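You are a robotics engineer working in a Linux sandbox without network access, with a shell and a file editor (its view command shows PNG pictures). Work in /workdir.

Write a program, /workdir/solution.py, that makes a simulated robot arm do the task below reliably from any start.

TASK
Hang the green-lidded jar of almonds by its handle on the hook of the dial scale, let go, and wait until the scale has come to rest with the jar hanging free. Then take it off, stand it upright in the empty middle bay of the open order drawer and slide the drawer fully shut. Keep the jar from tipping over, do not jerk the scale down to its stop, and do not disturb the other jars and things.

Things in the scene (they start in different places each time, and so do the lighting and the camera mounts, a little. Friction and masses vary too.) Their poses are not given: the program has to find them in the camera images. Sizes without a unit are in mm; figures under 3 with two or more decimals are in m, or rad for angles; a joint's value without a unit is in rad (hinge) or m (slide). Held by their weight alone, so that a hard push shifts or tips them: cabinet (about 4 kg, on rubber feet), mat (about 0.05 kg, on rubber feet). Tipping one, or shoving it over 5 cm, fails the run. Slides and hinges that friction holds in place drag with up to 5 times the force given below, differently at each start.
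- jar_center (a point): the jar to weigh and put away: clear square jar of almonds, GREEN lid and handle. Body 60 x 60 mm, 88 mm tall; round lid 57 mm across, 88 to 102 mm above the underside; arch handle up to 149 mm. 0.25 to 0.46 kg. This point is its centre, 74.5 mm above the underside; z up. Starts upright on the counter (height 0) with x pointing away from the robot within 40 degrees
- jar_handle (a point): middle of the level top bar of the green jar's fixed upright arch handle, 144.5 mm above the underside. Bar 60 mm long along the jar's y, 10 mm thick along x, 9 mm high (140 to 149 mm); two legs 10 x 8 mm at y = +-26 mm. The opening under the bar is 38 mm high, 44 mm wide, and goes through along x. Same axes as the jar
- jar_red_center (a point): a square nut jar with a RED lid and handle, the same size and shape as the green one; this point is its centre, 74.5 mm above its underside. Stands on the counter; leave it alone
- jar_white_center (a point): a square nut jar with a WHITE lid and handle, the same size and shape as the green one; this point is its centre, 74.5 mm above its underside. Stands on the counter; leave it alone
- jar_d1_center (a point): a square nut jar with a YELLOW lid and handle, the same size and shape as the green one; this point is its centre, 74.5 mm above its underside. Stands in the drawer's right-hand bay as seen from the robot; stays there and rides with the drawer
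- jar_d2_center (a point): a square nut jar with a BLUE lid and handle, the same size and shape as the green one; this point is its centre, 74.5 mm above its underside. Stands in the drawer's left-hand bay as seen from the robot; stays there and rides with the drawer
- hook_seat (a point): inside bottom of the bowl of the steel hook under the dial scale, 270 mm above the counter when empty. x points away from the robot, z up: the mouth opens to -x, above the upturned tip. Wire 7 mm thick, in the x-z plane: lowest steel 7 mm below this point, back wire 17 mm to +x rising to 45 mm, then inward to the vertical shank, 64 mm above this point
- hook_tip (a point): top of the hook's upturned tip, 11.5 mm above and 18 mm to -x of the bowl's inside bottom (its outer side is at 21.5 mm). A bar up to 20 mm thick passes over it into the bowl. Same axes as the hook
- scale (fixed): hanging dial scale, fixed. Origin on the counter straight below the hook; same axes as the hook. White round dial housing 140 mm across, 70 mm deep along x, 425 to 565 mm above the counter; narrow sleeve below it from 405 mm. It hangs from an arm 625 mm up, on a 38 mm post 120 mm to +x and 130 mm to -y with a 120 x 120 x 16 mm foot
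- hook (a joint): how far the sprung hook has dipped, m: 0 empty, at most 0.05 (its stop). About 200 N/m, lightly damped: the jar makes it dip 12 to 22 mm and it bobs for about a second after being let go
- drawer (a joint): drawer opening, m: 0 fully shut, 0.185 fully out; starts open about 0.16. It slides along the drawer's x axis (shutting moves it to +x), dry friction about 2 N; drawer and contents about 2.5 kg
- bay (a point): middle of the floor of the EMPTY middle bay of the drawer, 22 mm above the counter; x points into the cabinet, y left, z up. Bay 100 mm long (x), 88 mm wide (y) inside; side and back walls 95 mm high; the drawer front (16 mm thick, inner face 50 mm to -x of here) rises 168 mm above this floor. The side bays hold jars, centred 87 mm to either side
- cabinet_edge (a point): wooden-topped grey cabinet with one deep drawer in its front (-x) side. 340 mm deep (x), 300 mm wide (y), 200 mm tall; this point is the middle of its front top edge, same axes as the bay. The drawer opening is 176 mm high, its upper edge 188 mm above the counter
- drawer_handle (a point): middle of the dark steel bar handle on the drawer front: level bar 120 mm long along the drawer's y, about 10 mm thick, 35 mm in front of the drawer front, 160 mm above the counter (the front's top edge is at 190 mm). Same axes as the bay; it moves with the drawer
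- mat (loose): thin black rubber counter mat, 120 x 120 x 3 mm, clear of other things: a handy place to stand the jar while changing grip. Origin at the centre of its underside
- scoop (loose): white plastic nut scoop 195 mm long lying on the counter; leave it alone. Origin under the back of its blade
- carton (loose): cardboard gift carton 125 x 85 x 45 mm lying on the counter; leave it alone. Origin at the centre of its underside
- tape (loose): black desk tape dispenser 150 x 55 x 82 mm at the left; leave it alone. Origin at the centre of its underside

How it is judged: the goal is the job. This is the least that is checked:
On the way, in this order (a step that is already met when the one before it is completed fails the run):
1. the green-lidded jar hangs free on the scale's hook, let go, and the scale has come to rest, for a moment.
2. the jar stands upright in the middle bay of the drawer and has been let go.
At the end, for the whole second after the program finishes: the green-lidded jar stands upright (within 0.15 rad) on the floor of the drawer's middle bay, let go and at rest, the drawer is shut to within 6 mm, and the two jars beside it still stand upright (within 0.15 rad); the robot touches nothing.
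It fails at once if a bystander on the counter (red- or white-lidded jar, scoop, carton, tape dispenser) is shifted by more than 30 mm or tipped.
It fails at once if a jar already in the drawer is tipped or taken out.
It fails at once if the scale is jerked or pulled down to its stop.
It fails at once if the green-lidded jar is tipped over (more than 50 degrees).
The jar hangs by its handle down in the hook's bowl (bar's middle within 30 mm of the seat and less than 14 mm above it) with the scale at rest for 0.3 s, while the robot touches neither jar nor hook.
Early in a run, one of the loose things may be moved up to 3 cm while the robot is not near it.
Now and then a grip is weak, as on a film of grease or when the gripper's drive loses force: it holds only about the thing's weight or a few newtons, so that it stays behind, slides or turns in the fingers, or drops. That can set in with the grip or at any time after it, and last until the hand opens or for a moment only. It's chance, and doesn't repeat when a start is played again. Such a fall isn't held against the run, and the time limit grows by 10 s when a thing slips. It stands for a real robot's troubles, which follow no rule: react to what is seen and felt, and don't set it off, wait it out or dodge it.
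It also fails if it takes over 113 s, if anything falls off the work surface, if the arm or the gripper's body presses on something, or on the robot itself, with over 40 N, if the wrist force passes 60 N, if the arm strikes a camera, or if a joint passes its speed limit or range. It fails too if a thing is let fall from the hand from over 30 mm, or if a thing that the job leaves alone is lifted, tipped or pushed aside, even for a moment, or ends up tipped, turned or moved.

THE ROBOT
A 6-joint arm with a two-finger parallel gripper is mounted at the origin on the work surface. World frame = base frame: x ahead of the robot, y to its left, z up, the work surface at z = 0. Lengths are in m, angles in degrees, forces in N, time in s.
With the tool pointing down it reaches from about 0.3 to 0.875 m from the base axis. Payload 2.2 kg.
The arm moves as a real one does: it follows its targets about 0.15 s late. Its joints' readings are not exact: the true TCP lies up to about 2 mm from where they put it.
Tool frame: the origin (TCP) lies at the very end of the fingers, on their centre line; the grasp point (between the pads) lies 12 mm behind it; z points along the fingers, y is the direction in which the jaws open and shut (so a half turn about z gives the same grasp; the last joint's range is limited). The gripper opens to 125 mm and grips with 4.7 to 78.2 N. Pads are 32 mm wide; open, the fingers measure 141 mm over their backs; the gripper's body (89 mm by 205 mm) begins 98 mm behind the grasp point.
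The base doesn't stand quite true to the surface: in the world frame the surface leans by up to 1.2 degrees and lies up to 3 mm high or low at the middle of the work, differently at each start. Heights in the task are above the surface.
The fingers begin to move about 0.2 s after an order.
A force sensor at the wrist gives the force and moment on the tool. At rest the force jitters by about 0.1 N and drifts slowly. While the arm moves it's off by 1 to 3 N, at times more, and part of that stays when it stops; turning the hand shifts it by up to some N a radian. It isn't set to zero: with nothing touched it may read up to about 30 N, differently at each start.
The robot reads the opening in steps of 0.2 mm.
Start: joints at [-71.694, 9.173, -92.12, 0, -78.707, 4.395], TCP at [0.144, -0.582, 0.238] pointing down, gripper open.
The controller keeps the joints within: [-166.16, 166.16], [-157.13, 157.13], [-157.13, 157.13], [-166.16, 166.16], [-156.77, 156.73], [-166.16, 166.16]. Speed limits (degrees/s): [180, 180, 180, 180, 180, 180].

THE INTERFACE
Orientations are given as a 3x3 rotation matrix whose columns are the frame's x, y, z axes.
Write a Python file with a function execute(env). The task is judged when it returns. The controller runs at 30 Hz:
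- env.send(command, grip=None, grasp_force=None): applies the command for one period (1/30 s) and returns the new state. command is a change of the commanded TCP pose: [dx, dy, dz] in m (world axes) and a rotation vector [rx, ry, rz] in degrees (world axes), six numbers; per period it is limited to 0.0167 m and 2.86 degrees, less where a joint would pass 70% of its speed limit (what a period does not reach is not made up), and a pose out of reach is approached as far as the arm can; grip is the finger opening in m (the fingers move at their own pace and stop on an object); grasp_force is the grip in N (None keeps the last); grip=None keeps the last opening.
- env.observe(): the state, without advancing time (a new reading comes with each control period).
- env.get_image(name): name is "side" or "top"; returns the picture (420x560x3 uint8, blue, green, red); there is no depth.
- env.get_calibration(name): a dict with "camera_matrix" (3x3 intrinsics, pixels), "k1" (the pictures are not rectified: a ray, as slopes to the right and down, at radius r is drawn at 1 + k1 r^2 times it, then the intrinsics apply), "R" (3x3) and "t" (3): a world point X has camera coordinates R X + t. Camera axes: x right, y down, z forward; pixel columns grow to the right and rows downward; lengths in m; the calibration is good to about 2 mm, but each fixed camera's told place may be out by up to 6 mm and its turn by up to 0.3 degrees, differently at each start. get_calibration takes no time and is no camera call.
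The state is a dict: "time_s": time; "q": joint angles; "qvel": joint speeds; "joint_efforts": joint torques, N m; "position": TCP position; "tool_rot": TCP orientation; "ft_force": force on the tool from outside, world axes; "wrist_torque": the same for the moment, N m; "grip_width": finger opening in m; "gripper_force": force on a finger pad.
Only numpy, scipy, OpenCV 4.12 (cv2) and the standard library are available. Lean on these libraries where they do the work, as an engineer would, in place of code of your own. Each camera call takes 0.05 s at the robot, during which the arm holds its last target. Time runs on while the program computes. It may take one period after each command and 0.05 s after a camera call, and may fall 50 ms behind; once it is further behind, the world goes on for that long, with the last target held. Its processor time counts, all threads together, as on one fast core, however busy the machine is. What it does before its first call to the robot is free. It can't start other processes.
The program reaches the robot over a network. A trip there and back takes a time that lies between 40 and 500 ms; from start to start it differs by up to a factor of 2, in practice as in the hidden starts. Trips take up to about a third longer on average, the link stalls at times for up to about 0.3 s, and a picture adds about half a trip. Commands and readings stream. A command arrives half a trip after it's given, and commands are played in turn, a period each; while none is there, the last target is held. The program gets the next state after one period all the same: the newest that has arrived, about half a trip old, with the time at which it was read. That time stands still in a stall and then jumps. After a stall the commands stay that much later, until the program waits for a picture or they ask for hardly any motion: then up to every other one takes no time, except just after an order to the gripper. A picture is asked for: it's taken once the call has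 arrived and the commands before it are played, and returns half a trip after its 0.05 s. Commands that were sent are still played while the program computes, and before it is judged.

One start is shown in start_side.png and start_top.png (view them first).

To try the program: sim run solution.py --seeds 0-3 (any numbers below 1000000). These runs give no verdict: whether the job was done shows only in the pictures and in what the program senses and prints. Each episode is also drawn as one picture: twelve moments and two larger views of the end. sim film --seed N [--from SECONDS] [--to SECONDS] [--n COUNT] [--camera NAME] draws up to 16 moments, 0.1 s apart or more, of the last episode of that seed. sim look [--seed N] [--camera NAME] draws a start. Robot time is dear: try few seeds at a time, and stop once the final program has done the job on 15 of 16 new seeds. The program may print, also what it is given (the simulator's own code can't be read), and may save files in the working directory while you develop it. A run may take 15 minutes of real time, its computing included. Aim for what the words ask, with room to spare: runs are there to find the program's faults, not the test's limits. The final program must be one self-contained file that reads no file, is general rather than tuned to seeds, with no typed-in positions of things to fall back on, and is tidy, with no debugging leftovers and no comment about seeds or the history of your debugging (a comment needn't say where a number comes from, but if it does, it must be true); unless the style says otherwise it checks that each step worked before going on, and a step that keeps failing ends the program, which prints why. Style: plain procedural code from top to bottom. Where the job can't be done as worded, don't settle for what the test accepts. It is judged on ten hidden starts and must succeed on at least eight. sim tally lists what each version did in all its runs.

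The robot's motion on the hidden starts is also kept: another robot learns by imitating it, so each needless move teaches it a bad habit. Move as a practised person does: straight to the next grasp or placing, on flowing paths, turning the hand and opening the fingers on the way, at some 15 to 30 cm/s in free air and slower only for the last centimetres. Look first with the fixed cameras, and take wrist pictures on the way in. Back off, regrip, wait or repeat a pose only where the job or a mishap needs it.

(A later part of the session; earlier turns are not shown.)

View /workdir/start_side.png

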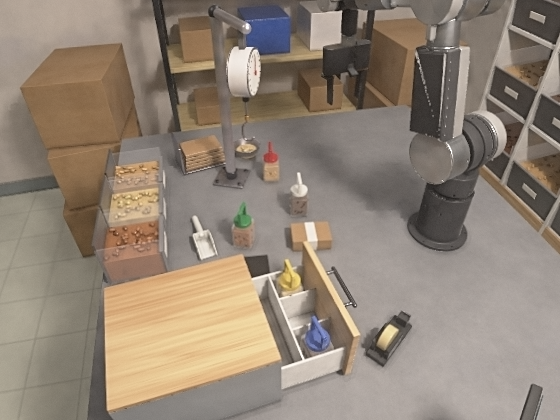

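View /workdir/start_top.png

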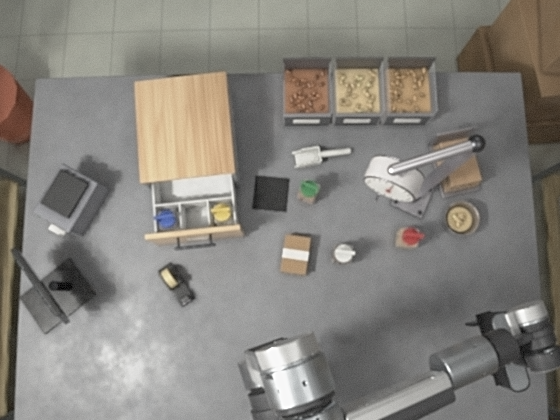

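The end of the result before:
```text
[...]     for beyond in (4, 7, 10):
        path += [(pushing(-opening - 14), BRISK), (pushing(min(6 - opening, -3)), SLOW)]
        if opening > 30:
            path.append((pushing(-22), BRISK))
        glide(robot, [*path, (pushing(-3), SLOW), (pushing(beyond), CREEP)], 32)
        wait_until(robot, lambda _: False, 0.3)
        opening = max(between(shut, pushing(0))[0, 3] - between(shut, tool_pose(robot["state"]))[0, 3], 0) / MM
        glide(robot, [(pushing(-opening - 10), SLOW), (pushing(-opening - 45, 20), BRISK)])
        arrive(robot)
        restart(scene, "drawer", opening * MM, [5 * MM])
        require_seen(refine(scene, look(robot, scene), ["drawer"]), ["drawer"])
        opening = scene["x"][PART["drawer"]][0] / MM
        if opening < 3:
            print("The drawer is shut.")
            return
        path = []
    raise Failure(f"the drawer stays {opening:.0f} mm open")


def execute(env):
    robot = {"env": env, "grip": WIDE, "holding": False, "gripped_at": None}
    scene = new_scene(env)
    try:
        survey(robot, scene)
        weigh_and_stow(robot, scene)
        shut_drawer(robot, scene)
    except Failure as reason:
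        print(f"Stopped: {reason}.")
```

```bash
cd /workdir && cat solution.py
```

```bash
cd /workdir && sim tally; ls pics | head -50
```

```text
"""Weigh the green jar on the hanging scale, stand it in the drawer's middle bay and shut the drawer.

Seeing: simple solid models of the scale, cabinet, drawer, jar and the robot's own hand are fitted
to both cameras' pictures. One estimate holds their poses together with the cameras' errors and
the counter's lean, so each sight of the hand ties the cameras more closely to the robot.

Moving: the fingers pinch the legs of the jar's handle from outside, with the hand slanted so that
it passes both under the dial and over the drawer front. That one grasp serves for the whole job.
"""
import copy
import itertools

import cv2
import numpy as np
from scipy.optimize import nnls
from scipy.spatial import ConvexHull
from scipy.spatial.transform import Rotation

cv2.setNumThreads(1)

CAMERAS = ("top", "side")
MM = 1e-3
DEG = np.pi / 180


class Failure(Exception):
    """The job cannot go on; the message says why."""


class Mishap(Exception):
    """The jar is out of the hand or not where it should be: find it again and carry on from there."""


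class WeakGrip(Exception):
    """The grip has gone weak while the jar is still above the place it was taken from."""


# ---------------------------------------------------------------- poses (4x4)

def frame(position=(0, 0, 0), turn=(0, 0, 0)):
    """Pose from a position (m) and a rotation vector (rad)."""
    pose = np.eye(4)
    pose[:3, :3] = cv2.Rodrigues(np.array(turn, float))[0]
    pose[:3, 3] = position
    return pose


def flat_frame(x, y, yaw):
    return frame((x, y, 0), (0, 0, yaw))


def offset(x=0, y=0, z=0):
    """Pure translation, given in mm."""
    return frame(np.array([x, y, z]) * MM)


def slanted(pitch):
    """The hand pointing along +x and pitch degrees downward, its jaws opening along y."""
    return frame(turn=(0, (pitch - 90) * DEG, 0)) @ np.diag([1, -1, -1, 1])


def apply(pose, points):
    return points @ pose[:3, :3].T + pose[:3, 3]


def between(a, b):
    """Pose b as seen from pose a."""
    return np.linalg.solve(a, b)


def heading(pose):
    return np.arctan2(pose[1, 0], pose[0, 0])


def tool_pose(state):
    pose = np.eye(4)
    pose[:3, :3], pose[:3, 3] = state["tool_rot"], state["position"]
    return pose


# ---------------------------------------------------------------- shapes (mm, each in its own axes)

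def box(x, y, z):
    return np.array(list(itertools.product(x, y, z)), float)


def cylinder(a, b, radius, sides=16):
    across = np.linalg.svd(np.subtract(b, a)[None])[2][1:]
    angle = np.arange(sides) * 2 * np.pi / sides
    ring = radius * np.c_[np.cos(angle), np.sin(angle)] @ across
    return np.vstack([ring + a, ring + b])


def ball(centre, radius, count=60):
    z = np.linspace(-1, 1, count)
    angle = np.arange(count) * np.pi * (3 - np.sqrt(5))
    ring = np.sqrt(1 - z * z)
    return centre + radius * np.c_[ring * np.cos(angle), ring * np.sin(angle), z]


def finger(side):
    return np.vstack([box((-16, 16), (1.5 * side, 7 * side), (0,)),
                      box((-16, 16), (1.5 * side, 12 * side), (-112,))])


def model(solids, spacing, floor=-np.inf):
    """Convex solids, with sample points along those of their edges that lie above floor.

    A sample's row holds its point, its edge's direction and the normals of the two faces meeting there.
    """
    hulls = [ConvexHull(solid * MM) for solid in solids]
    samples = []
    for hull in hulls:
        normals = hull.equations[:, :3]
        for face, others in enumerate(hull.neighbors):
            for corner, other in enumerate(others):
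                if other < face or normals[face] @ normals[other] > 0.9999:
                    continue
                a, b = hull.points[np.delete(hull.simplices[face], corner)]
                length = np.linalg.norm(b - a)
                count = max(1, round(length / (spacing * MM)))
                samples += [[*(a + (b - a) * (i + 0.5) / count), *((b - a) / length),
                             *normals[face], *normals[other]] for i in range(count)]
    samples = np.array(samples)
    planes = [np.unique(hull.equations.round(7), axis=0) for hull in hulls]
    return {"samples": samples[samples[:, 2] > floor * MM],
            "corners": [hull.points[hull.vertices] for hull in hulls],
            "planes": np.vstack(planes),
            "first_plane": np.cumsum([0] + [len(p) for p in planes[:-1]])}


POST, ARM = np.array([120, -130, 0]), np.array([0, 0, 625])
MODELS = {
    "scale": model([cylinder((-30, 0, 495), (30, 0, 495), 70, 40),
                    cylinder((0, 0, 405), (0, 0, 428), 10),
                    cylinder((0, 0, 352), (0, 0, 407), 3.5, 8),
                    np.vstack([ball(ARM - 0.145 * POST, 14), ball(ARM + POST, 14)]),
                    ball(ARM + POST, 22),
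                    cylinder(POST + (0, 0, 40), POST + (0, 0, 610), 19),
                    POST + box((-60, 60), (-60, 60), (0, 10))], 12, floor=8),
    "cabinet": model([box((0, 340), (-150, 150), (0, 200))], 14, floor=195),
    "drawer": model([box((-66, -50), (-150, 150), (-12, 168)),
                     cylinder((-101, -63, 138), (-101, 63, 138), 5, 12)], 12, floor=130),
    # Only what looks green: the lid without its dark lower rim, and the handle.
    "jar": model([cylinder((0, 0, 91), (0, 0, 102), 28.5, 24),
                  box((-5, 5), (-30, 30), (140, 149)),
                  box((-5, 5), (-30, -22), (102, 140)),
                  box((-5, 5), (22, 30), (102, 140))], 6),
    "hand": model([np.vstack([cylinder((x, y, -128.5), (x, y, -224), 20)
                              for x in (-6.5, 6.5) for y in (-80.5, 80.5)])], 10),
    "finger+": model([finger(1)], 7),
    "finger-": model([finger(-1)], 7),
}
HAND_PARTS = ("hand", "finger+", "finger-")
NEEDLE_HUB = np.array([-38, 0, 495]) * MM
LID = np.array([0, 0, 105]) * MM  # middle of the jar's green parts
BAR, UNDER_BAR = offset(z=140), offset(z=-140)  # from the jar's underside to that of its bar, and back
SHUT_BAY = offset(x=50, z=22)  # the bay of the shut drawer, from the foot of the cabinet's front


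# ---------------------------------------------------------------- the estimate of the scene

# One vector holds all that is estimated, with these standard deviations to begin with.
# A camera's entries are its errors in place, turn and focal length; "hand" is the error of the
# arm's readings; "jar" is the jar's departure from the pose in which it is expected.
CAMERA_SPREAD = [3.5 * MM] * 3 + [0.18 * DEG] * 3 + [0.002]
SPREAD = {"side": CAMERA_SPREAD, "top": CAMERA_SPREAD,
          "counter": [2 * MM, 0.6 * DEG, 0.6 * DEG],
          "scale": [0.02, 0.02, 0.1], "cabinet": [0.02, 0.02, 0.1], "drawer": [0.02],
          "hand": [1 * MM] * 3, "jar": [0.02] * 6}
ENDS = np.cumsum([len(spread) for spread in SPREAD.values()])
PART = {name: slice(end - len(SPREAD[name]), end) for name, end in zip(SPREAD, ENDS)}
WORK_CENTRE = np.array([0.55, 0, 0])  # the point about which the counter's lean is reckoned

# The jar's spread in each situation: place of its bar (mm) and turn (degrees), in its own axes.
UNITS = np.repeat([MM, DEG], 3)
STANDING = UNITS * [15, 15, 1.5, 0.2, 0.2, 8]
HELD = UNITS * [4, 0.7, 10, 0.5, 1, 4]
HANGING = UNITS * [3, 3, 8, 1, 1, 5]
PLACED = UNITS * [8, 8, 5, 2, 2, 8]


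def new_scene(env):
    return {"x": np.zeros(ENDS[-1]), "cov": np.diag(np.concatenate(list(SPREAD.values())) ** 2),
            "calibration": {name: env.get_calibration(name) for name in CAMERAS},
            "tool": np.eye(4), "width": 0.0, "jar_on": "counter", "jar_pose": np.eye(4)}


def restart(scene, name, value, spread):
    """Start one part of the estimate afresh from a guess."""
    part = PART[name]
    scene["x"][part] = value
    scene["cov"][part, :] = scene["cov"][:, part] = 0
    scene["cov"][part, part] = np.diag(np.square(spread))


def expect_jar(scene, support, pose, spread):
    """Take the jar to be near pose, in the axes of the body that supports it."""
    scene["jar_on"], scene["jar_pose"] = support, pose
    restart(scene, "jar", 0, spread)


def poses(scene, x=None):
    """World pose of every body."""
    x = scene["x"] if x is None else x
    height, roll, pitch = x[PART["counter"]]
    counter = frame(WORK_CENTRE + (0, 0, height), (roll, pitch, 0)) @ frame(-WORK_CENTRE)
    cabinet = counter @ flat_frame(*x[PART["cabinet"]])
    hand = frame(x[PART["hand"]]) @ scene["tool"]
    bodies = {"counter": counter, "cabinet": cabinet, "hand": hand,
              "scale": counter @ flat_frame(*x[PART["scale"]]),
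              "drawer": cabinet @ SHUT_BAY @ frame((-x[PART["drawer"]][0], 0, 0)),
              "finger+": hand @ frame((0, scene["width"] / 2, 0)),
              "finger-": hand @ frame((0, -scene["width"] / 2, 0))}
    jar = x[PART["jar"]]
    bodies["jar"] = bodies[scene["jar_on"]] @ scene["jar_pose"] @ BAR @ frame(jar[:3], jar[3:]) @ UNDER_BAR
    return bodies


def camera(scene, name, x=None):
    """A camera's calibration with its estimated errors taken out."""
    error = (scene["x"] if x is None else x)[PART[name]]
    told = scene["calibration"][name]
    matrix = np.array(told["camera_matrix"], float)
    matrix[[0, 1], [0, 1]] *= 1 + error[6]
    rotation = np.array(told["R"])
    return {"R": cv2.Rodrigues(error[3:6])[0] @ rotation, "eye": error[:3] - rotation.T @ told["t"],
            "K": matrix, "k1": told["k1"]}


def project(cam, points):
    local = (points - cam["eye"]) @ cam["R"].T
    slope = local[:, :2] / local[:, 2:]
    slope *= 1 + cam["k1"] * np.sum(slope ** 2, axis=1, keepdims=True)
    return slope * np.diag(cam["K"])[:2] + cam["K"][:2, 2]


def point_at_height(cam, pixel, z):
    slope = cv2.undistortPoints(np.array([[pixel]], float), cam["K"], np.array([cam["k1"], 0, 0, 0]))
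    ray = cam["R"].T @ np.append(slope, 1)
    return cam["eye"] + ray * (z - cam["eye"][2]) / ray[2]


# ---------------------------------------------------------------- matching models to pictures

EDGE_NOISE = 1.2  # px
WINDOW = 80  # px, side of the square in which the jar is compared with its drawing


def feature_maps(image):
    """The gradient and the colour strengths that the matching works on."""
    image = image.astype(np.float32)
    blue, green, red = cv2.split(image)
    smooth = cv2.GaussianBlur(image, (0, 0), 0.7)
    pure_green = green - np.maximum(red, blue)
    return {"gradient": [cv2.Sobel(smooth, -1, dx, 1 - dx, scale=1 / 8) for dx in (1, 0)],
            "grey": (blue + green + red) / 3,
            "pure green": pure_green,
            "green": np.minimum(green - (red + blue) / 2, 2 * pure_green + 18),
            "red": np.minimum(red - green, red - 2 * green + blue),
            "blue": blue - np.maximum(red, green),
            "yellow": green - blue - 0.7 * np.abs(red - green)}


def blur(image, sigma):
    return cv2.GaussianBlur(image, (0, 0), sigma)


def peaks(strength, sigma, count=1):
    """Pixels of the highest local maxima of a blurred map."""
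    smooth = blur(strength, sigma)
    rows, columns = np.nonzero(smooth == cv2.dilate(smooth, np.ones((15, 15))))
    return [(columns[i], rows[i]) for i in np.argsort(-smooth[rows, columns])[:count]]


def hidden(points, eye, name, pose):
    """Which world points have the named body between them and the eye."""
    shape, inverse = MODELS[name], np.linalg.inv(pose)
    local = apply(inverse, points)
    height = local @ shape["planes"][:, :3].T + shape["planes"][:, 3] + 0.3 * MM
    rate = (apply(inverse, eye) - local) @ shape["planes"][:, :3].T + 1e-12
    crossing = -height / rate
    enter = np.maximum.reduceat(np.where(rate < 0, crossing, 0), shape["first_plane"], axis=1)
    leave = np.minimum.reduceat(np.where(rate > 0, crossing, 1), shape["first_plane"], axis=1)
    return np.any(enter < leave, axis=1)


def outline(cam, name, pose, blockers=None, creases=True):
    """Visible edge samples of a body: their body points, pixels and normals in the picture."""
    samples = MODELS[name]["samples"]
    view = apply(np.linalg.inv(pose), cam["eye"]) - samples[:, :3]
    facing = [np.sum(view * samples[:, i:i + 3], axis=1) > 0 for i in (6, 9)]
    sharp = np.sum(samples[:, 6:9] * samples[:, 9:12], axis=1) < 0.5
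    samples = samples[(facing[0] != facing[1]) | (facing[0] & sharp & creases)]
    world = apply(pose, samples[:, :3])
    pixels = project(cam, world)
    along = project(cam, world + samples[:, 3:6] @ pose[:3, :3].T * MM) - pixels
    normals = along[:, ::-1] * (1, -1) / (np.linalg.norm(along, axis=1, keepdims=True) + 1e-12)
    keep = np.all((pixels > 6) & (pixels < (553, 413)), axis=1)
    for other, other_pose in (blockers or {}).items():
        keep[keep] = ~hidden(world[keep], cam["eye"], other, other_pose)
    return samples[keep, :3], pixels[keep], normals[keep]


def contrast(maps, pixels, normals):
    """Edge strength across each normal; pixels has the shape (samples, tries, 2)."""
    u, v = np.moveaxis(pixels.astype(np.float32), 2, 0)
    across = sum(cv2.remap(maps["gradient"][i], u, v, cv2.INTER_LINEAR) * normals[:, None, i, None] for i in (0, 1))
    return np.sqrt(np.mean(across ** 2, axis=2))


def best_shift(maps, pixels, normals, reach):
    """The whole-pixel shift within reach that lays an outline on most edges, and its score (0 to 1)."""
    shifts = np.array(list(itertools.product(range(-reach, reach + 1), repeat=2)))
    strength = contrast(maps, pixels[:, None] + shifts, normals)
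    score = np.mean(strength / (strength + 8), axis=0)
    best = np.argmax(score - 0.001 * np.sum(shifts ** 2, axis=1) / max(reach, 1))
    return shifts[best], score[best]


def nearest_edges(maps, pixels, normals):
    """The nearest clear edge along each sample's normal, and how far to trust it (0 to 1)."""
    steps = np.arange(-3, 3.1, 0.5)
    strength = contrast(maps, pixels[:, None] + steps[:, None] * normals[:, None], normals)
    before, here, after = strength[:, :-2], strength[:, 1:-1], strength[:, 2:]
    merit = here * ((here > before) & (here >= after)) * np.exp(-steps[1:-1] ** 2 / 6)
    at = np.arange(len(pixels)), merit.argmax(axis=1)
    fraction = 0.5 * (before - after)[at] / np.minimum((before - 2 * here + after)[at], -1e-6)
    distance = steps[1:-1][at[1]] + 0.5 * np.clip(fraction, -1, 1)
    return pixels + distance[:, None] * normals, np.clip((merit[at] - 2.5) / 8, 0, 1)


def solids_before_jar(eye, bodies):
    """World corners of the solids that may hide the jar: those with no face that has both jar and eye outside."""
    points = np.vstack([apply(bodies["jar"], np.vstack(MODELS["jar"]["corners"])), eye])
    solids = []
    for name in bodies.keys() - {"jar"}:
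        shape = MODELS[name]
        height = apply(np.linalg.inv(bodies[name]), points) @ shape["planes"][:, :3].T + shape["planes"][:, 3]
        behind = np.maximum.reduceat(height.min(axis=0), shape["first_plane"]) > -3 * MM
        solids += [apply(bodies[name], corners) for corners in itertools.compress(shape["corners"], ~behind)]
    return solids


def coverage(cam, solids, corner):
    """The share of each pixel, in the window at corner, that the solids cover."""
< truncated lines 347-638 >
...14)
            let_go(robot, NARROW)
            glide(robot, [(start, SLOW)])
            close_fingers(robot)
    let_go(robot, NARROW)
    raise Failure("the grip stays weak")


# ---------------------------------------------------------------- the steps of the job

GRASP = offset(z=138) @ slanted(58) @ offset(z=22)  # the hand in the jar's axes
STAND_OFF = offset(z=-64)  # back along the fingers, until their tips are just above the handle
SEAT = offset(z=270) @ UNDER_BAR  # the jar with its bar in the unloaded hook, in the scale's axes
THREAD = 21  # mm above SEAT, where the hook passes midway between bar and lid
DIP = 17  # mm that the hook is expected to sink
IN_BAY = offset(x=6)  # a little to the back, for room between the fingers and the drawer front
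PUSH = offset(x=-101, z=138) @ slanted(80) @ offset(x=-21, z=22)  # fingers against the drawer's handle
STILL = 0.15  # px that a jar at rest may seem to move


def on_hook(scene):
    bodies = poses(scene)
    x, y, z = between(bodies["scale"] @ SEAT @ BAR, bodies["jar"] @ BAR)[:3, 3] / MM
    return abs(x) < 10 and abs(y) < 22 and -32 < z < -2


def in_bay(scene):
    bodies = poses(scene)
    jar = between(bodies["drawer"], bodies["jar"])
    return np.all(np.abs(jar[:3, 3]) < np.array([28, 22, 9]) * MM) and jar[2, 2] > np.cos(0.15)


def on_counter(scene):
    bodies = poses(scene)
    return abs(between(bodies["counter"], bodies["jar"])[2, 3]) < 7 * MM


def survey(robot, scene):
    pictures = look(robot, scene)
    guess_scale(scene, pictures)
    guess_drawer(scene, pictures)
    guess_standing_jar(scene, pictures)
    scores = refine(scene, pictures, ["scale", "cabinet", "drawer", "jar"])
    require_seen(scores, ["scale", "cabinet", "drawer"])
    if max(scores["jar"]) < 0.85:
        raise Failure("the green jar is not to be seen on the counter")


def reach_in(robot, scene):
    """Slide the open fingers along their own axis to either side of the handle."""
    grasp = reading_for(scene, poses(scene)["jar"] @ GRASP)
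    if not glide(robot, [(grasp @ STAND_OFF, BRISK), (grasp @ offset(z=-15), BRISK), (grasp, SLOW)], 12):
        raise Mishap("the hand touched something on the way to the handle")


def grip_handle(robot, scene):
    """Close on the handle, check the grip, and take the jar as held from here on."""
    close_fingers(robot)
    scene["tool"] = tool_pose(robot["state"])
    bodies = poses(scene)
    held = between(bodies["hand"], bodies["jar"])
    off_centre = (held @ BAR)[1, 3]  # closing has pushed the handle to the middle of the jaws
    expect_jar(scene, "hand", frame((0, -off_centre, 0)) @ held, HELD)


def check_hold(robot, scene, also=()):
    """Look at how the jar sits in the fingers; returns how far it has slid down in them."""
    arrive(robot)
    restart(scene, "jar", scene["x"][PART["jar"]], HELD)
    scores = refine(scene, look(robot, scene), ["hand", "jar", *also])
    if not jar_seen(scores):
        wait_until(robot, lambda _: False, 0.5)  # a jar lost just now shows in the fingers' opening
        raise Failure("the fingers hold something, but the jar is not to be seen in them")
    departure = scene["x"][PART["jar"]]
    if abs(departure[2]) < 6 * MM:
        departure[2] /= 2  # so small a slide may as well be the pictures' error
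    return -departure[2]


def roomy_opening(scene):
    """As wide as the cabinet allows, so that the fingers also clear a jar that is moved at the last moment."""
    bodies = poses(scene)
    room = abs(between(bodies["cabinet"], bodies["jar"])[1, 3]) - 150 * MM
    return np.clip(2 * (room - 25 * MM), OPEN, WIDE)


def jar_has_moved(robot, scene):
    """One glance from above: does the jar no longer stand where it was last seen?"""
    maps = feature_maps(robot["env"].get_image("top"))
    scene["tool"] = tool_pose(robot["env"].observe())
    bodies = {name: pose for name, pose in poses(scene).items() if name in MODELS}
    score, pose = fit_jar(maps, camera(scene, "top"), bodies, 14)
    return score < 0.8 or np.linalg.norm(between(bodies["jar"], pose)[:2, 3]) > 6 * MM


def pick_up(robot, scene, retry):
    """Grip the jar on the counter; returns the path that lifts it."""
    robot["grip"] = roomy_opening(scene)
    ready = reading_for(scene, poses(scene)["jar"] @ GRASP @ STAND_OFF)
    # From afar the hand stays above the other jars until it is close; after a mishap, above the drawer too.
    far = np.linalg.norm(between(ready, robot["target"])[:2, 3]) > 0.12
    above = ready @ offset(z=-110 if retry else -40)
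    glide(robot, [(above, FAST), (ready, BRISK)] if far else [(ready, FAST)])
    arrive(robot)
    for _ in range(2):  # the two cameras disagree if the jar is moved between their pictures
        trial = copy.deepcopy(scene)
        pictures = look(robot, trial)
        guess_standing_jar(trial, pictures, heading(poses(scene)["jar"]))
        if jar_seen(refine(trial, pictures, ["hand", "jar"])):
            scene.update(trial)
            break
    else:
        raise Mishap("the jar is not standing where it was")
    robot["grip"] = min(robot["grip"], roomy_opening(scene))
    reach_in(robot, scene)
    if jar_has_moved(robot, scene):
        print("The jar has been moved.")
        restart(scene, "jar", scene["x"][PART["jar"]], STANDING * [2, 2, 1, 1, 1, 0.3])
        if not jar_seen(refine(scene, look(robot, scene), ["jar"])):
            raise Mishap("the jar is hidden by the hand")
        glide(robot, [(reading_for(scene, poses(scene)["jar"] @ GRASP), SLOW)])
    jar = poses(scene)["jar"]
    grip_handle(robot, scene)
    return [(jar @ offset(z=10), SLOW), (jar @ offset(z=60), FAST)]


def hang(robot, scene, lift):
    """Follow the lift, come round to the front of the hook, thread the handle on, lower it and let go."""
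    bodies = poses(scene)
    seat = bodies["scale"] @ SEAT
    start = between(seat, bodies["jar"])
    x, y, _ = start[:3, 3] / MM
    path = [*lift, (seat @ offset(min(x, -90), 0.75 * y, 50) @ flat_frame(0, 0, heading(start) / 2), FAST),
            (seat @ offset(-85, 0.1 * y, 48), FAST)]
    for _ in range(3):
        if not carry(robot, scene, [*path, (seat @ offset(x=-75, z=34), BRISK)], 30):
            raise Failure("the jar ran into something on the way to the hook")
        slid = check_hold(robot, scene, ["scale"])
        # If the jar has slid, the hand rides higher and has to lean further back to clear the dial.
        lean = BAR @ frame(turn=(0, -np.interp(slid, [10 * MM, 30 * MM], [0, 6 * DEG]), 0)) @ UNDER_BAR
        seat = poses(scene)["scale"] @ SEAT
        mouth, over = (seat @ offset(x=x, z=THREAD) @ lean for x in (-52, -1))
        if carry(robot, scene, [(mouth, BRISK), (over, SLOW), (seat, SLOW), (seat @ offset(z=-DIP), SLOW)], 16):
            let_go(robot, OPEN)
            expect_jar(scene, "scale", SEAT @ offset(z=-DIP), HANGING)
            return
        print("The handle caught on the hook.")
        scene["tool"] = robot["target"]
        depth = between(seat, poses(scene)["jar"])[0, 3] / MM
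        path = [(seat @ offset(x=depth - 3, z=THREAD) @ lean, SLOW), (mouth, SLOW)]
    raise Failure("the handle keeps catching on the hook")


def wait_for_rest(robot, scene):
    """Watch the jar until it keeps still, and check that it hangs in the hook's bowl."""
    env = robot["env"]
    # The wait is the time to see whether the cabinet still stands where it stood.
    pictures = look(robot, scene)
    guess_drawer(scene, pictures)
    require_seen(refine(scene, pictures, ["cabinet", "drawer"]), ["cabinet", "drawer"])
    body_and_lid = apply(poses(scene)["jar"], np.array([[0, 0, 40], [0, 0, 95]]) * MM)
    spots = project(camera(scene, "side"), body_and_lid).astype(np.float32)
    calm, deadline = [], robot["state"]["time_s"] + 30  # (time, picture) since the last movement
    while len(calm) < 3 or calm[-1][0] - calm[0][0] < 0.65:
        grey = cv2.cvtColor(env.get_image("side"), cv2.COLOR_BGR2GRAY)
        now = env.observe()["time_s"]
        if now > deadline:
            raise Failure("the scale does not come to rest")
        if calm:
            tracked = cv2.calcOpticalFlowPyrLK(calm[0][1], grey, spots, None, winSize=(15, 15), maxLevel=1)[0]
            if np.abs(tracked - spots).max() > STILL:
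                calm = []
        calm.append((now, grey))
    if not (jar_seen(refine(scene, look(robot, scene), ["hand", "jar"])) and on_hook(scene)):
        raise Mishap("the jar does not hang in the hook's bowl")
    print("The jar hangs free and the scale is at rest.")


def take_off_hook(robot, scene):
    """Grip the hanging jar; returns the path that lifts it out of the hook."""
    robot["grip"] = OPEN
    grasp = reading_for(scene, poses(scene)["jar"] @ GRASP)
    gap = np.linalg.norm(between(grasp, robot["target"])[:3, 3])
    if gap > 40 * MM:
        if gap > 110 * MM:
            glide(robot, [(grasp @ STAND_OFF, FAST)])
        reach_in(robot, scene)
    elif gap > 9 * MM:
        glide(robot, [(grasp, SLOW)])
    grip_handle(robot, scene)
    bodies = poses(scene)
    seat = bodies["scale"] @ SEAT
    seat = seat @ offset(y=between(seat, bodies["jar"] @ BAR)[1, 3] / MM)
    return [(seat, SLOW), (seat @ offset(x=-1, z=THREAD), SLOW), (seat @ offset(x=-25, z=THREAD), SLOW),
            (seat @ offset(x=-58, z=THREAD + 1), BRISK), (seat @ offset(-78, 25, 50), BRISK)]


def stand_in_bay(robot, scene, lift):
    """Follow the lift, carry the jar in over the drawer's side, and stand it in the middle bay."""
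    spot = poses(scene)["drawer"] @ IN_BAY
    start = between(spot, lift[-1][0])
    x, y, _ = start[:3, 3] / MM
    share = min(230 / np.hypot(x, y), 1)
    path = [*lift, (spot @ offset(share * x, share * y, 200) @ flat_frame(0, 0, share * heading(start)), FAST),
            (spot @ offset(z=195), FAST)]
    for _ in range(3):
        if not carry(robot, scene, [*path, (spot @ offset(z=130), BRISK)], 30):
            raise Failure("the jar ran into something on the way to the drawer")
        check_hold(robot, scene)
        spot = poses(scene)["drawer"] @ IN_BAY
        carry(robot, scene, [(spot @ offset(z=110), BRISK), (spot @ offset(z=30), BRISK),
                             (spot @ offset(z=5), SLOW), (spot, CREEP)], 14)
        scene["tool"] = robot["target"]
        if between(spot, poses(scene)["jar"])[2, 3] < 10 * MM:
            break
        print("The jar met something above the bay's floor.")
        path = []
    else:
        raise Failure("the jar does not go down into the bay")
    let_go(robot, NARROW)
    expect_jar(scene, "drawer", IN_BAY, PLACED)
    if not (jar_seen(refine(scene, look(robot, scene), ["hand", "jar"])) and in_bay(scene)):
        raise Mishap("the jar does not stand in the bay")
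    print("The jar stands in the middle bay.")


def find_jar_again(robot, scene):
    """After a mishap: open the hand, draw it back, and return the body that now bears the jar."""
    let_go(robot, max(robot["grip"], NARROW))
    backwards = -robot["target"][:3, 2] * (1, 1, 0)
    retreat = robot["target"] @ offset(z=-70)
    for _ in range(3):
        glide(robot, [(retreat, BRISK)])
        arrive(robot)
        pictures = look(robot, scene)
        for place, is_there in (("scale", on_hook), ("drawer", in_bay), ("counter", on_counter)):
            trial = copy.deepcopy(scene)
            if place == "scale":
                expect_jar(trial, place, SEAT @ offset(z=-DIP), 2 * HANGING)
            elif place == "drawer":
                expect_jar(trial, place, IN_BAY, 2 * PLACED)
            else:
                guess_standing_jar(trial, pictures)
            if jar_seen(refine(trial, pictures, ["jar"])) and is_there(trial):
                scene.update(trial)
                return place
        retreat = frame(60 * MM * backwards / np.linalg.norm(backwards)) @ retreat
    raise Failure("the jar is neither on the hook nor upright on the counter or in the bay")


def weigh_and_stow(robot, scene):
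    """Take the jar by way of the hook to the bay; after a mishap, carry on from wherever it is."""
    place, weighed = "counter", False
    for attempt in range(5):
        try:
            if place == "counter":
                lift = pick_up(robot, scene, retry=attempt > 0)
                if weighed:
                    lift.append((lift[-1][0] @ offset(x=-70, z=130), FAST))
                else:
                    hang(robot, scene, lift)
                    place = "scale"
            if place == "scale":
                wait_for_rest(robot, scene)
                weighed = True
                lift = take_off_hook(robot, scene)
            if place != "drawer":
                stand_in_bay(robot, scene, lift)
            elif not weighed:
                raise Failure("the jar has fallen into the drawer before being weighed")
            return
        except Mishap as mishap:
            print(f"Mishap: {mishap}.")
            place = find_jar_again(robot, scene)
    raise Failure("handling the jar keeps going wrong")


def shut_drawer(robot, scene):
    """Come down in front of the drawer's handle, push it home, draw back and check."""
    shut = poses(scene)["cabinet"] @ SHUT_BAY

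    def pushing(x, z=0):
        """Tool pose for pushing, x mm beyond the shut drawer's handle and z mm above it."""
        return reading_for(scene, shut @ offset(x=x, z=z) @ PUSH)

    opening = scene["x"][PART["drawer"]][0] / MM
    path = [(pushing(-opening - 22, 72), FAST)]
    if between(shut, robot["target"])[2, 3] < 170 * MM:
        path = [(offset(z=25) @ robot["target"], BRISK), (offset(z=50) @ robot["target"] @ offset(z=-50), FAST), *path]
    # The arm is springy, so aiming a little beyond the stop presses the drawer home gently.
    for beyond in (4, 7, 10):
        path += [(pushing(-opening - 14), BRISK), (pushing(min(6 - opening, -3)), SLOW)]
        if opening > 30:
            path.append((pushing(-22), BRISK))
        glide(robot, [*path, (pushing(-3), SLOW), (pushing(beyond), CREEP)], 32)
        wait_until(robot, lambda _: False, 0.3)
        opening = max(between(shut, pushing(0))[0, 3] - between(shut, tool_pose(robot["state"]))[0, 3], 0) / MM
        glide(robot, [(pushing(-opening - 10), SLOW), (pushing(-opening - 45, 20), BRISK)])
        arrive(robot)
        restart(scene, "drawer", opening * MM, [5 * MM])
        require_seen(refine(scene, look(robot, scene), ["drawer"]), ["drawer"])
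        opening = scene["x"][PART["drawer"]][0] / MM
        if opening < 3:
            print("The drawer is shut.")
            return
        path = []
    raise Failure(f"the drawer stays {opening:.0f} mm open")


def execute(env):
    robot = {"env": env, "grip": WIDE, "holding": False, "gripped_at": None}
    scene = new_scene(env)
    try:
        survey(robot, scene)
        weigh_and_stow(robot, scene)
        shut_drawer(robot, scene)
    except Failure as reason:
        print(f"Stopped: {reason}.")
```

```text
versions 1-2: 3 runs
version 3, dev/probe.py: 16 runs, on seeds 0-15; peak wrist force 1 N, highest fall 0 mm, largest shift of a thing to be left alone 0 mm
version 4, dev/run.py: 1 runs, on seeds 0; peak wrist force 10 N, highest fall 0 mm, largest shift of a thing to be left alone 0 mm
version 5, dev/run.py: 4 runs, on seeds 1-4; peak wrist force 15 N, highest fall 0 mm, largest shift of a thing to be left alone 0 mm
version 6, dev/run.py: 6 runs, on seeds 5-10; peak wrist force 15 N, highest fall 0 mm, largest shift of a thing to be left alone 0 mm
version 7, dev/run.py: 2 runs, on seeds 6,10; peak wrist force 11 N, highest fall 0 mm, largest shift of a thing to be left alone 0 mm
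version 8, dev/run.py: 7 runs, on seeds 6,10-15; peak wrist force 16 N, highest fall 0 mm, largest shift of a thing to be left alone 0 mm
version 9, dev/f.py: 1 runs, on seeds 20; peak wrist force 14 N, highest fall 2 mm, largest shift of a thing to be left alone 0 mm
version 10, dev/f.py: 1 runs, on seeds 21; peak wrist force 6 N, highest fall 128 mm, largest shift of a thing to be left alone 0 mm
version 11, dev/f.py: 1 runs, on seeds 22; peak wrist force 6 N, highest fall 180 mm, largest shift of a thing to be left alone 0 mm
version 12, dev/f.py: 1 runs, on seeds 23; peak wrist force 44 N, highest fall 30 mm, largest shift of a thing to be left alone 0 mm
version 13, dev/f.py: 1 runs, on seeds 21; peak wrist force 13 N, highest fall 1 mm, largest shift of a thing to be left alone 0 mm
version 14, dev/f.py: 1 runs, on seeds 24; peak wrist force 7 N, highest fall 119 mm, largest shift of a thing to be left alone 1 mm
The program as it stands hasn't run.
film_20_0.png
film_24_1.png
film_24_2.png
film_24_3.png
film_24_4.png
film_30_10.png
film_30_5.png
film_30_6.png
film_30_7.png
film_30_8.png
film_30_9.png
film_32_10.png
film_32_6.png
film_39_10.png
film_39_11.png
film_39_12.png
film_39_13.png
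film_39_14.png
film_39_15.png
film_39_6.png
film_3_0.png
film_40_20.png
film_41_21.png
film_42_22.png
film_43_23.png
film_44_21.png
film_45_24.png
look_26.png
look_27.png
look_28.png
look_29.png
look_30.png
look_31.png
look_32.png
look_33.png
look_34.png
look_35.png
look_36.png
look_37.png
look_38.png
look_39.png
look_40.png
look_41.png
look_42.png
look_43.png
look_44.png
look_45.png
look_46.png
look_47.png
look_48.png
```

```bash
cd /workdir && sed -n 345,642p solution.py
```

```text
def coverage(cam, solids, corner):
    """The share of each pixel, in the window at corner, that the solids cover."""
    fine = 6
    canvas = np.zeros((WINDOW * fine, WINDOW * fine), np.uint8)
    for corners in solids:
        pixels = (project(cam, corners) - corner + 0.5) * fine - 0.5
        cv2.fillConvexPoly(canvas, cv2.convexHull((pixels * 16).astype(np.int32)), 255, shift=4)
    return cv2.resize(canvas, (WINDOW, WINDOW), interpolation=cv2.INTER_AREA).astype(np.float32) / 255


def fit_jar(maps, cam, bodies, reach, improve=True):
    """Move a drawing of the jar's green parts to fit one picture's greenness.

    A whole-pixel shift within reach is followed by a Gauss-Newton step in place and heading.
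    Returns the correlation before that step, and the moved pose.
    """
    colour_blur = 1.6  # px
    pose = bodies["jar"]
    lid = apply(pose, LID)
    corner = np.round(project(cam, lid[None])[0]) - WINDOW // 2
    seen, grey = (cv2.getRectSubPix(maps[name], (WINDOW, WINDOW), tuple(corner + (WINDOW - 1) / 2))
                  for name in ("green", "grey"))
    seen = np.maximum(seen - max(np.median(seen), -5), -1)
    clear = 1 - coverage(cam, solids_before_jar(cam["eye"], bodies), corner)
    pixel_size = (lid - cam["eye"]) @ cam["R"][2] / cam["K"][0, 0]

    def moved(change):
        return frame(change[:2] @ cam["R"][:2] * pixel_size) @ pose @ flat_frame(0, 0, change[2] * 8 * DEG)

    def masks(change):
        """Two layers: the lid, and what the handle adds to it."""
        solids = [apply(moved(change), corners) for corners in MODELS["jar"]["corners"]]
        disc = coverage(cam, solids[:1], corner)
        return np.dstack([disc, coverage(cam, solids, corner) - disc])

    change = np.zeros(3)
    if reach:
        # The jar shifts while the things that hide it stay put, hence a correlation masked by clear.
        shape = blur(masks(change).sum(axis=2), colour_blur)
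        overlap, area = (cv2.matchTemplate(np.pad(image, reach), template, cv2.TM_CCORR)
                         for image, template in ((seen * clear, shape), (clear, shape ** 2)))
        change[:2] = np.subtract(cv2.minMaxLoc(overlap / np.sqrt(area + 5))[3], reach)
    parts = clear[..., None] * masks(change)
    if parts.sum() < 15 or seen.max() < 10:
        return 0.0, pose
    # Shadowed green is less green, so the drawing is shaded with the picture's own brightness.
    # The thin handle comes out paler than the lid, so each layer has a gain of its own.
    core = parts.sum(axis=2) ** 3
    light = blur(grey * core, 0.8) / (blur(core, 0.8) + 1e-9)
    layers = blur(light[..., None] * parts, colour_blur).reshape(-1, 2)
    gains = nnls(layers, seen.ravel())[0]
    gains[1] = np.clip(gains[1], 0.4 * gains[0], 1.2 * gains[0])
    drawn = layers @ gains
    near = blur(parts.sum(axis=2), 4).ravel() > 0.02
    score = drawn @ seen.ravel() / (np.linalg.norm(drawn) * np.linalg.norm(seen.ravel()[near]) + 1e-9)
    if improve and score > 0.5:
        slopes = [blur(light * clear * ((masks(change + nudge) - masks(change - nudge)) @ gains), colour_blur).ravel()
                  for nudge in 0.5 * np.eye(3)]
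        basis = np.column_stack([*slopes, layers * gains]) / drawn.max()
        update = np.linalg.solve(basis.T @ basis + 0.02 * np.eye(5), basis.T @ (seen.ravel() - drawn) / drawn.max())
        change += np.clip(update[:3], -2, 2)
    return score, moved(change)


def match_body(maps, cam, bodies, name, reach):
    """Score of a body's fit in one picture, and its matches: (part, points, found pixels, normals, trust)."""
    if name == "jar":
        score, pose = fit_jar(maps, cam, bodies, 20 if reach > 2 else 0)
        points, _, normals = outline(cam, name, bodies[name], bodies, creases=False)
        found = project(cam, apply(pose, points))
        return score, [(name, points, found, normals, np.full(len(points), float(score > 0.5)))]
    lines = {part: outline(cam, part, bodies[part], bodies) for part in (HAND_PARTS if name == "hand" else [name])}
    lines = {part: line for part, line in lines.items() if len(line[0]) > 3}
    if not lines:
        return 0.0, []
    _, pixels, normals = map(np.vstack, zip(*lines.values()))
    shift, score = best_shift(maps, pixels, normals, reach)
    matches = []
    for part, (points, pixels, normals) in lines.items():
        found, trust = nearest_edges(maps, pixels + shift, normals)
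        matches.append((part, points, found, normals, trust))
    return score, matches


def residuals(scene, x, matches):
    bodies = poses(scene, x)
    cams = {name: camera(scene, name, x) for name in CAMERAS}
    return np.concatenate([np.sum((project(cams[view], apply(bodies[part], points)) - found) * normals, axis=1)
                           for view, part, points, found, normals, _ in matches])


def refine(scene, pictures, names):
    """Fit the named bodies to the pictures by a robust iterated Kalman step; returns their scores per camera."""
    prior, prior_information = scene["x"].copy(), np.linalg.inv(scene["cov"])
    for reach in (5, 2, 0, 0, 0):
        bodies = {name: pose for name, pose in poses(scene).items() if name in MODELS}
        matches, scores = [], {name: [] for name in names}
        for view, name in itertools.product(CAMERAS, names):
            score, found = match_body(pictures[view], camera(scene, view), bodies, name, reach)
            scores[name].append(score)
            matches += [(view, *match) for match in found]
        x = scene["x"]
        error = residuals(scene, x, matches)
        jacobian = np.column_stack([residuals(scene, x + nudge, matches) - error
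                                    for nudge in 1e-5 * np.eye(len(x))]) / 1e-5
        weight = trust = np.concatenate([match[-1] for match in matches]) / EDGE_NOISE ** 2
        for _ in range(6):
            information = prior_information + jacobian.T @ (weight[:, None] * jacobian)
            change = np.linalg.solve(information, prior_information @ (prior - x) - jacobian.T @ (weight * error))
            weight = trust / (1 + ((error + jacobian @ change) / 0.7) ** 2)
        scene["x"] = x + change
    scene["cov"] = np.linalg.inv(information)
    return scores


# ---------------------------------------------------------------- finding things without a guess

def guess_scale(scene, pictures):
    """Try each small red spot as the hub of the dial's needle, at every heading that faces the robot."""
    cam, maps = camera(scene, "top"), pictures["top"]
    redness = blur(maps["red"], 1)
    broad = cv2.morphologyEx(redness, cv2.MORPH_OPEN, np.ones((11, 11)))
    spots = (redness - broad) * (cv2.dilate(broad, np.ones((11, 11))) < 14)

    def score(view, place, reach):
        _, pixels, normals = outline(camera(scene, view), "scale", flat_frame(*place))
        return best_shift(pictures[view], pixels[::2], normals[::2], reach)[1] if len(pixels) > 150 else 0.0

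    candidates = []
    for pixel in peaks(spots, 1, 10):
        hub = point_at_height(cam, pixel, NEEDLE_HUB[2])
        places = [(*(hub - apply(flat_frame(0, 0, yaw), NEEDLE_HUB))[:2], yaw)
                  for yaw in np.arctan2(hub[1], hub[0]) + np.arange(-40, 41, 4) * DEG]
        candidates.append(max(places, key=lambda place: score("top", place, 2)))
    best = max(candidates, key=lambda place: score("top", place, 3) + score("side", place, 6))
    restart(scene, "scale", best, SPREAD["scale"])


def guess_drawer(scene, pictures):
    """The blue and yellow lids flank the bay; the cabinet stands behind it by the drawer's opening."""
    cam, maps = camera(scene, "top"), pictures["top"]
    blue = point_at_height(cam, peaks(maps["blue"], 4)[0], SHUT_BAY[2, 3] + LID[2])
    around = [frame(blue, (0, 0, turn * DEG)) @ offset(y=-174) for turn in range(-40, 41, 5)]
    ring = np.zeros_like(maps["yellow"])
    cv2.polylines(ring, [project(cam, np.array(around)[:, :3, 3]).astype(np.int32)], False, 1, thickness=28)
    yellow = point_at_height(cam, peaks(maps["yellow"] * ring, 4)[0], blue[2])
    bay, left = (blue + yellow) / 2, blue - yellow
    tries = []
    for yaw in np.arctan2(-left[0], left[1]) + np.arange(-6, 6.1, 1.5) * DEG:
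        for opening in np.arange(135, 186, 10) * MM:
            pose = flat_frame(bay[0], bay[1], yaw) @ frame((opening - SHUT_BAY[0, 3], 0, 0))
            _, pixels, normals = outline(cam, "cabinet", pose)
            tries.append((best_shift(maps, pixels[::2], normals[::2], 3)[1], *pose[:2, 3], yaw, opening))
    best = max(tries)
    restart(scene, "cabinet", best[1:4], SPREAD["cabinet"])
    restart(scene, "drawer", best[4], SPREAD["drawer"])


def guess_standing_jar(scene, pictures, yaw=None):
    """Take the greenest spot as the lid of the jar on the counter; without a yaw, try headings all round."""
    bodies = poses(scene)
    lid = point_at_height(camera(scene, "top"), peaks(pictures["top"]["pure green"], 4)[0], LID[2])
    x, y, _ = apply(np.linalg.inv(bodies["counter"]), lid)
    if yaw is None:
        turns = np.arange(-80, 91, 10) * DEG
        scores = np.zeros(len(turns))
        for view in CAMERAS:
            maps, cam = pictures[view], camera(scene, view)
            shown = {part: bodies[part] for part in HAND_PARTS}
            shown["jar"] = radial = bodies["counter"] @ flat_frame(x, y, np.arctan2(y, x))
            for reach in (10, 0):
                shown["jar"] = fit_jar(maps, cam, shown, reach)[1]
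            centred = frame(shown["jar"][:3, 3] - radial[:3, 3]) @ radial
            scores += [fit_jar(maps, cam, {**shown, "jar": centred @ flat_frame(0, 0, turn)}, 0, improve=False)[0]
                       for turn in turns]
        yaw = np.arctan2(y, x) + turns[scores.argmax()]
    expect_jar(scene, "counter", flat_frame(x, y, yaw), STANDING)


def jar_seen(scores):
    return max(scores["jar"]) > 0.88 and min(scores["jar"]) > 0.75


def require_seen(scores, names):
    for name in names:
        if np.mean(scores[name]) < 0.38:
            raise Failure(f"the {name} cannot be made out in the pictures")


# ---------------------------------------------------------------- moving the arm

PERIOD = 1 / 30
FAST, BRISK, SLOW, CREEP = 0.27, 0.15, 0.055, 0.018  # m/s
TURN_RATE = 55 * DEG  # per second
WIDE, OPEN, NARROW, HANDLE_WIDTH, SQUEEZE = 124 * MM, 92 * MM, 76 * MM, 60 * MM, 40 * MM
GRIP_FORCE, WEAK_FORCE = 40, 27  # N


def step(robot, target=None):
    """Command one period, to target or holding still; notices a slipping or lost jar."""
    before = robot["target"]
    target = before if target is None else target
    turn = Rotation.from_matrix(target[:3, :3] @ before[:3, :3].T).as_rotvec(degrees=True)
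    robot["target"] = target
    robot["state"] = robot["env"].send(np.r_[target[:3, 3] - before[:3, 3], turn],
                                       grip=robot["grip"], grasp_force=GRIP_FORCE)
    if robot["holding"] and robot["state"]["grip_width"] < HANDLE_WIDTH - 10 * MM:
        raise Mishap("the jar has slipped out of the fingers")
    if robot["gripped_at"] is not None:
        lifted = target[:3, 3] - robot["gripped_at"][:3, 3]
        if np.hypot(*lifted[:2]) > 7 * MM or lifted[2] > 70 * MM:
            robot["gripped_at"] = None
        elif robot["state"]["gripper_force"] < WEAK_FORCE:
            raise WeakGrip
    return robot["state"]


def glide(robot, path, force_limit=np.inf):
    """Move through (tool pose, speed) waypoints in one smooth motion with rounded corners.

    Stops early and returns False when the wrist force changes by more than force_limit.
    """
    start = Rotation.from_matrix(robot["target"][:3, :3])
    knots, times = [np.r_[robot["target"][:3, 3], 0, 0, 0]], [0]
    for pose, speed in path:
        knots.append(np.r_[pose[:3, 3], (Rotation.from_matrix(pose[:3, :3]) * start.inv()).as_rotvec()])
        length, angle = np.linalg.norm((knots[-1] - knots[-2]).reshape(2, 3), axis=1)
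        times.append(times[-1] + max(length / speed, angle / TURN_RATE, 1e-3))
    window = np.hanning(15)[1:-1]
    ticks = np.arange(2 - len(window), times[-1] / PERIOD + len(window)) * PERIOD
    track = np.column_stack([np.convolve(np.interp(ticks, times, values), window / window.sum(), "valid")
                             for values in np.transpose(knots)])
    force_at_start = robot["state"]["ft_force"]
    for point in track:
        pose = frame(point[:3], point[3:])
        pose[:3, :3] = pose[:3, :3] @ start.as_matrix()
        if np.linalg.norm(step(robot, pose)["ft_force"] - force_at_start) > force_limit:
            return False
    return True


def wait_until(robot, done, timeout):
    """Hold still until done(state) is true, or for timeout seconds."""
    return any(done(step(robot)) for _ in range(round(timeout / PERIOD)))


def arrive(robot):
    """Wait for the lagging arm to catch up with its target."""
    wait_until(robot, lambda state: np.abs(state["qvel"]).max() < 1.5
               and np.linalg.norm(state["position"] - robot["target"][:3, 3]) < 6 * MM, 1.0)


def look(robot, scene):
    """Pictures from both cameras with the arm at rest, and the hand's pose to go with them."""
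    images = {name: robot["env"].get_image(name) for name in CAMERAS}
    robot["state"] = robot["env"].observe()
    robot["target"] = scene["tool"] = tool_pose(robot["state"])
    scene["width"] = robot["state"]["grip_width"]
    restart(scene, "hand", scene["x"][PART["hand"]] / 2, SPREAD["hand"])
    return {name: feature_maps(image) for name, image in images.items()}


def reading_for(scene, hand):
    """The tool pose to command so that the hand truly comes to the given pose."""
    return frame(-scene["x"][PART["hand"]]) @ hand


def close_fingers(robot):
    robot["grip"] = SQUEEZE
    wait_until(robot, lambda state: state["gripper_force"] > 3 or state["grip_width"] < SQUEEZE + 5 * MM, 2.5)
    wait_until(robot, lambda state: state["gripper_force"] > WEAK_FORCE, 0.6)
    if abs(robot["state"]["grip_width"] - HANDLE_WIDTH) > 4 * MM:
        raise Mishap("the fingers did not close on the handle")
    robot["holding"], robot["gripped_at"] = True, robot["target"]


def let_go(robot, opening):
    robot["holding"], robot["gripped_at"], robot["grip"] = False, None, opening
    if not wait_until(robot, lambda state: state["grip_width"] > opening - 3 * MM, 3.0):
        raise Failure("the fingers do not open")


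def carry(robot, scene, path, force_limit):
    """Like glide, for a path of the held jar. If the grip is weak at lift-off, put the jar back and grip afresh."""
    bodies = poses(scene)
    hold = between(bodies["jar"], bodies["hand"])
    path = [(reading_for(scene, jar @ hold), speed) for jar, speed in path]
    for _ in range(4):
        try:
            return glide(robot, path, force_limit)
        except WeakGrip:
            print("The grip is weak: gripping afresh.")
            start, robot["gripped_at"] = robot["gripped_at"], None
            glide(robot, [(start, SLOW)], 14)
            let_go(robot, NARROW)
            glide(robot, [(start, SLOW)])
            close_fingers(robot)
    let_go(robot, NARROW)
```

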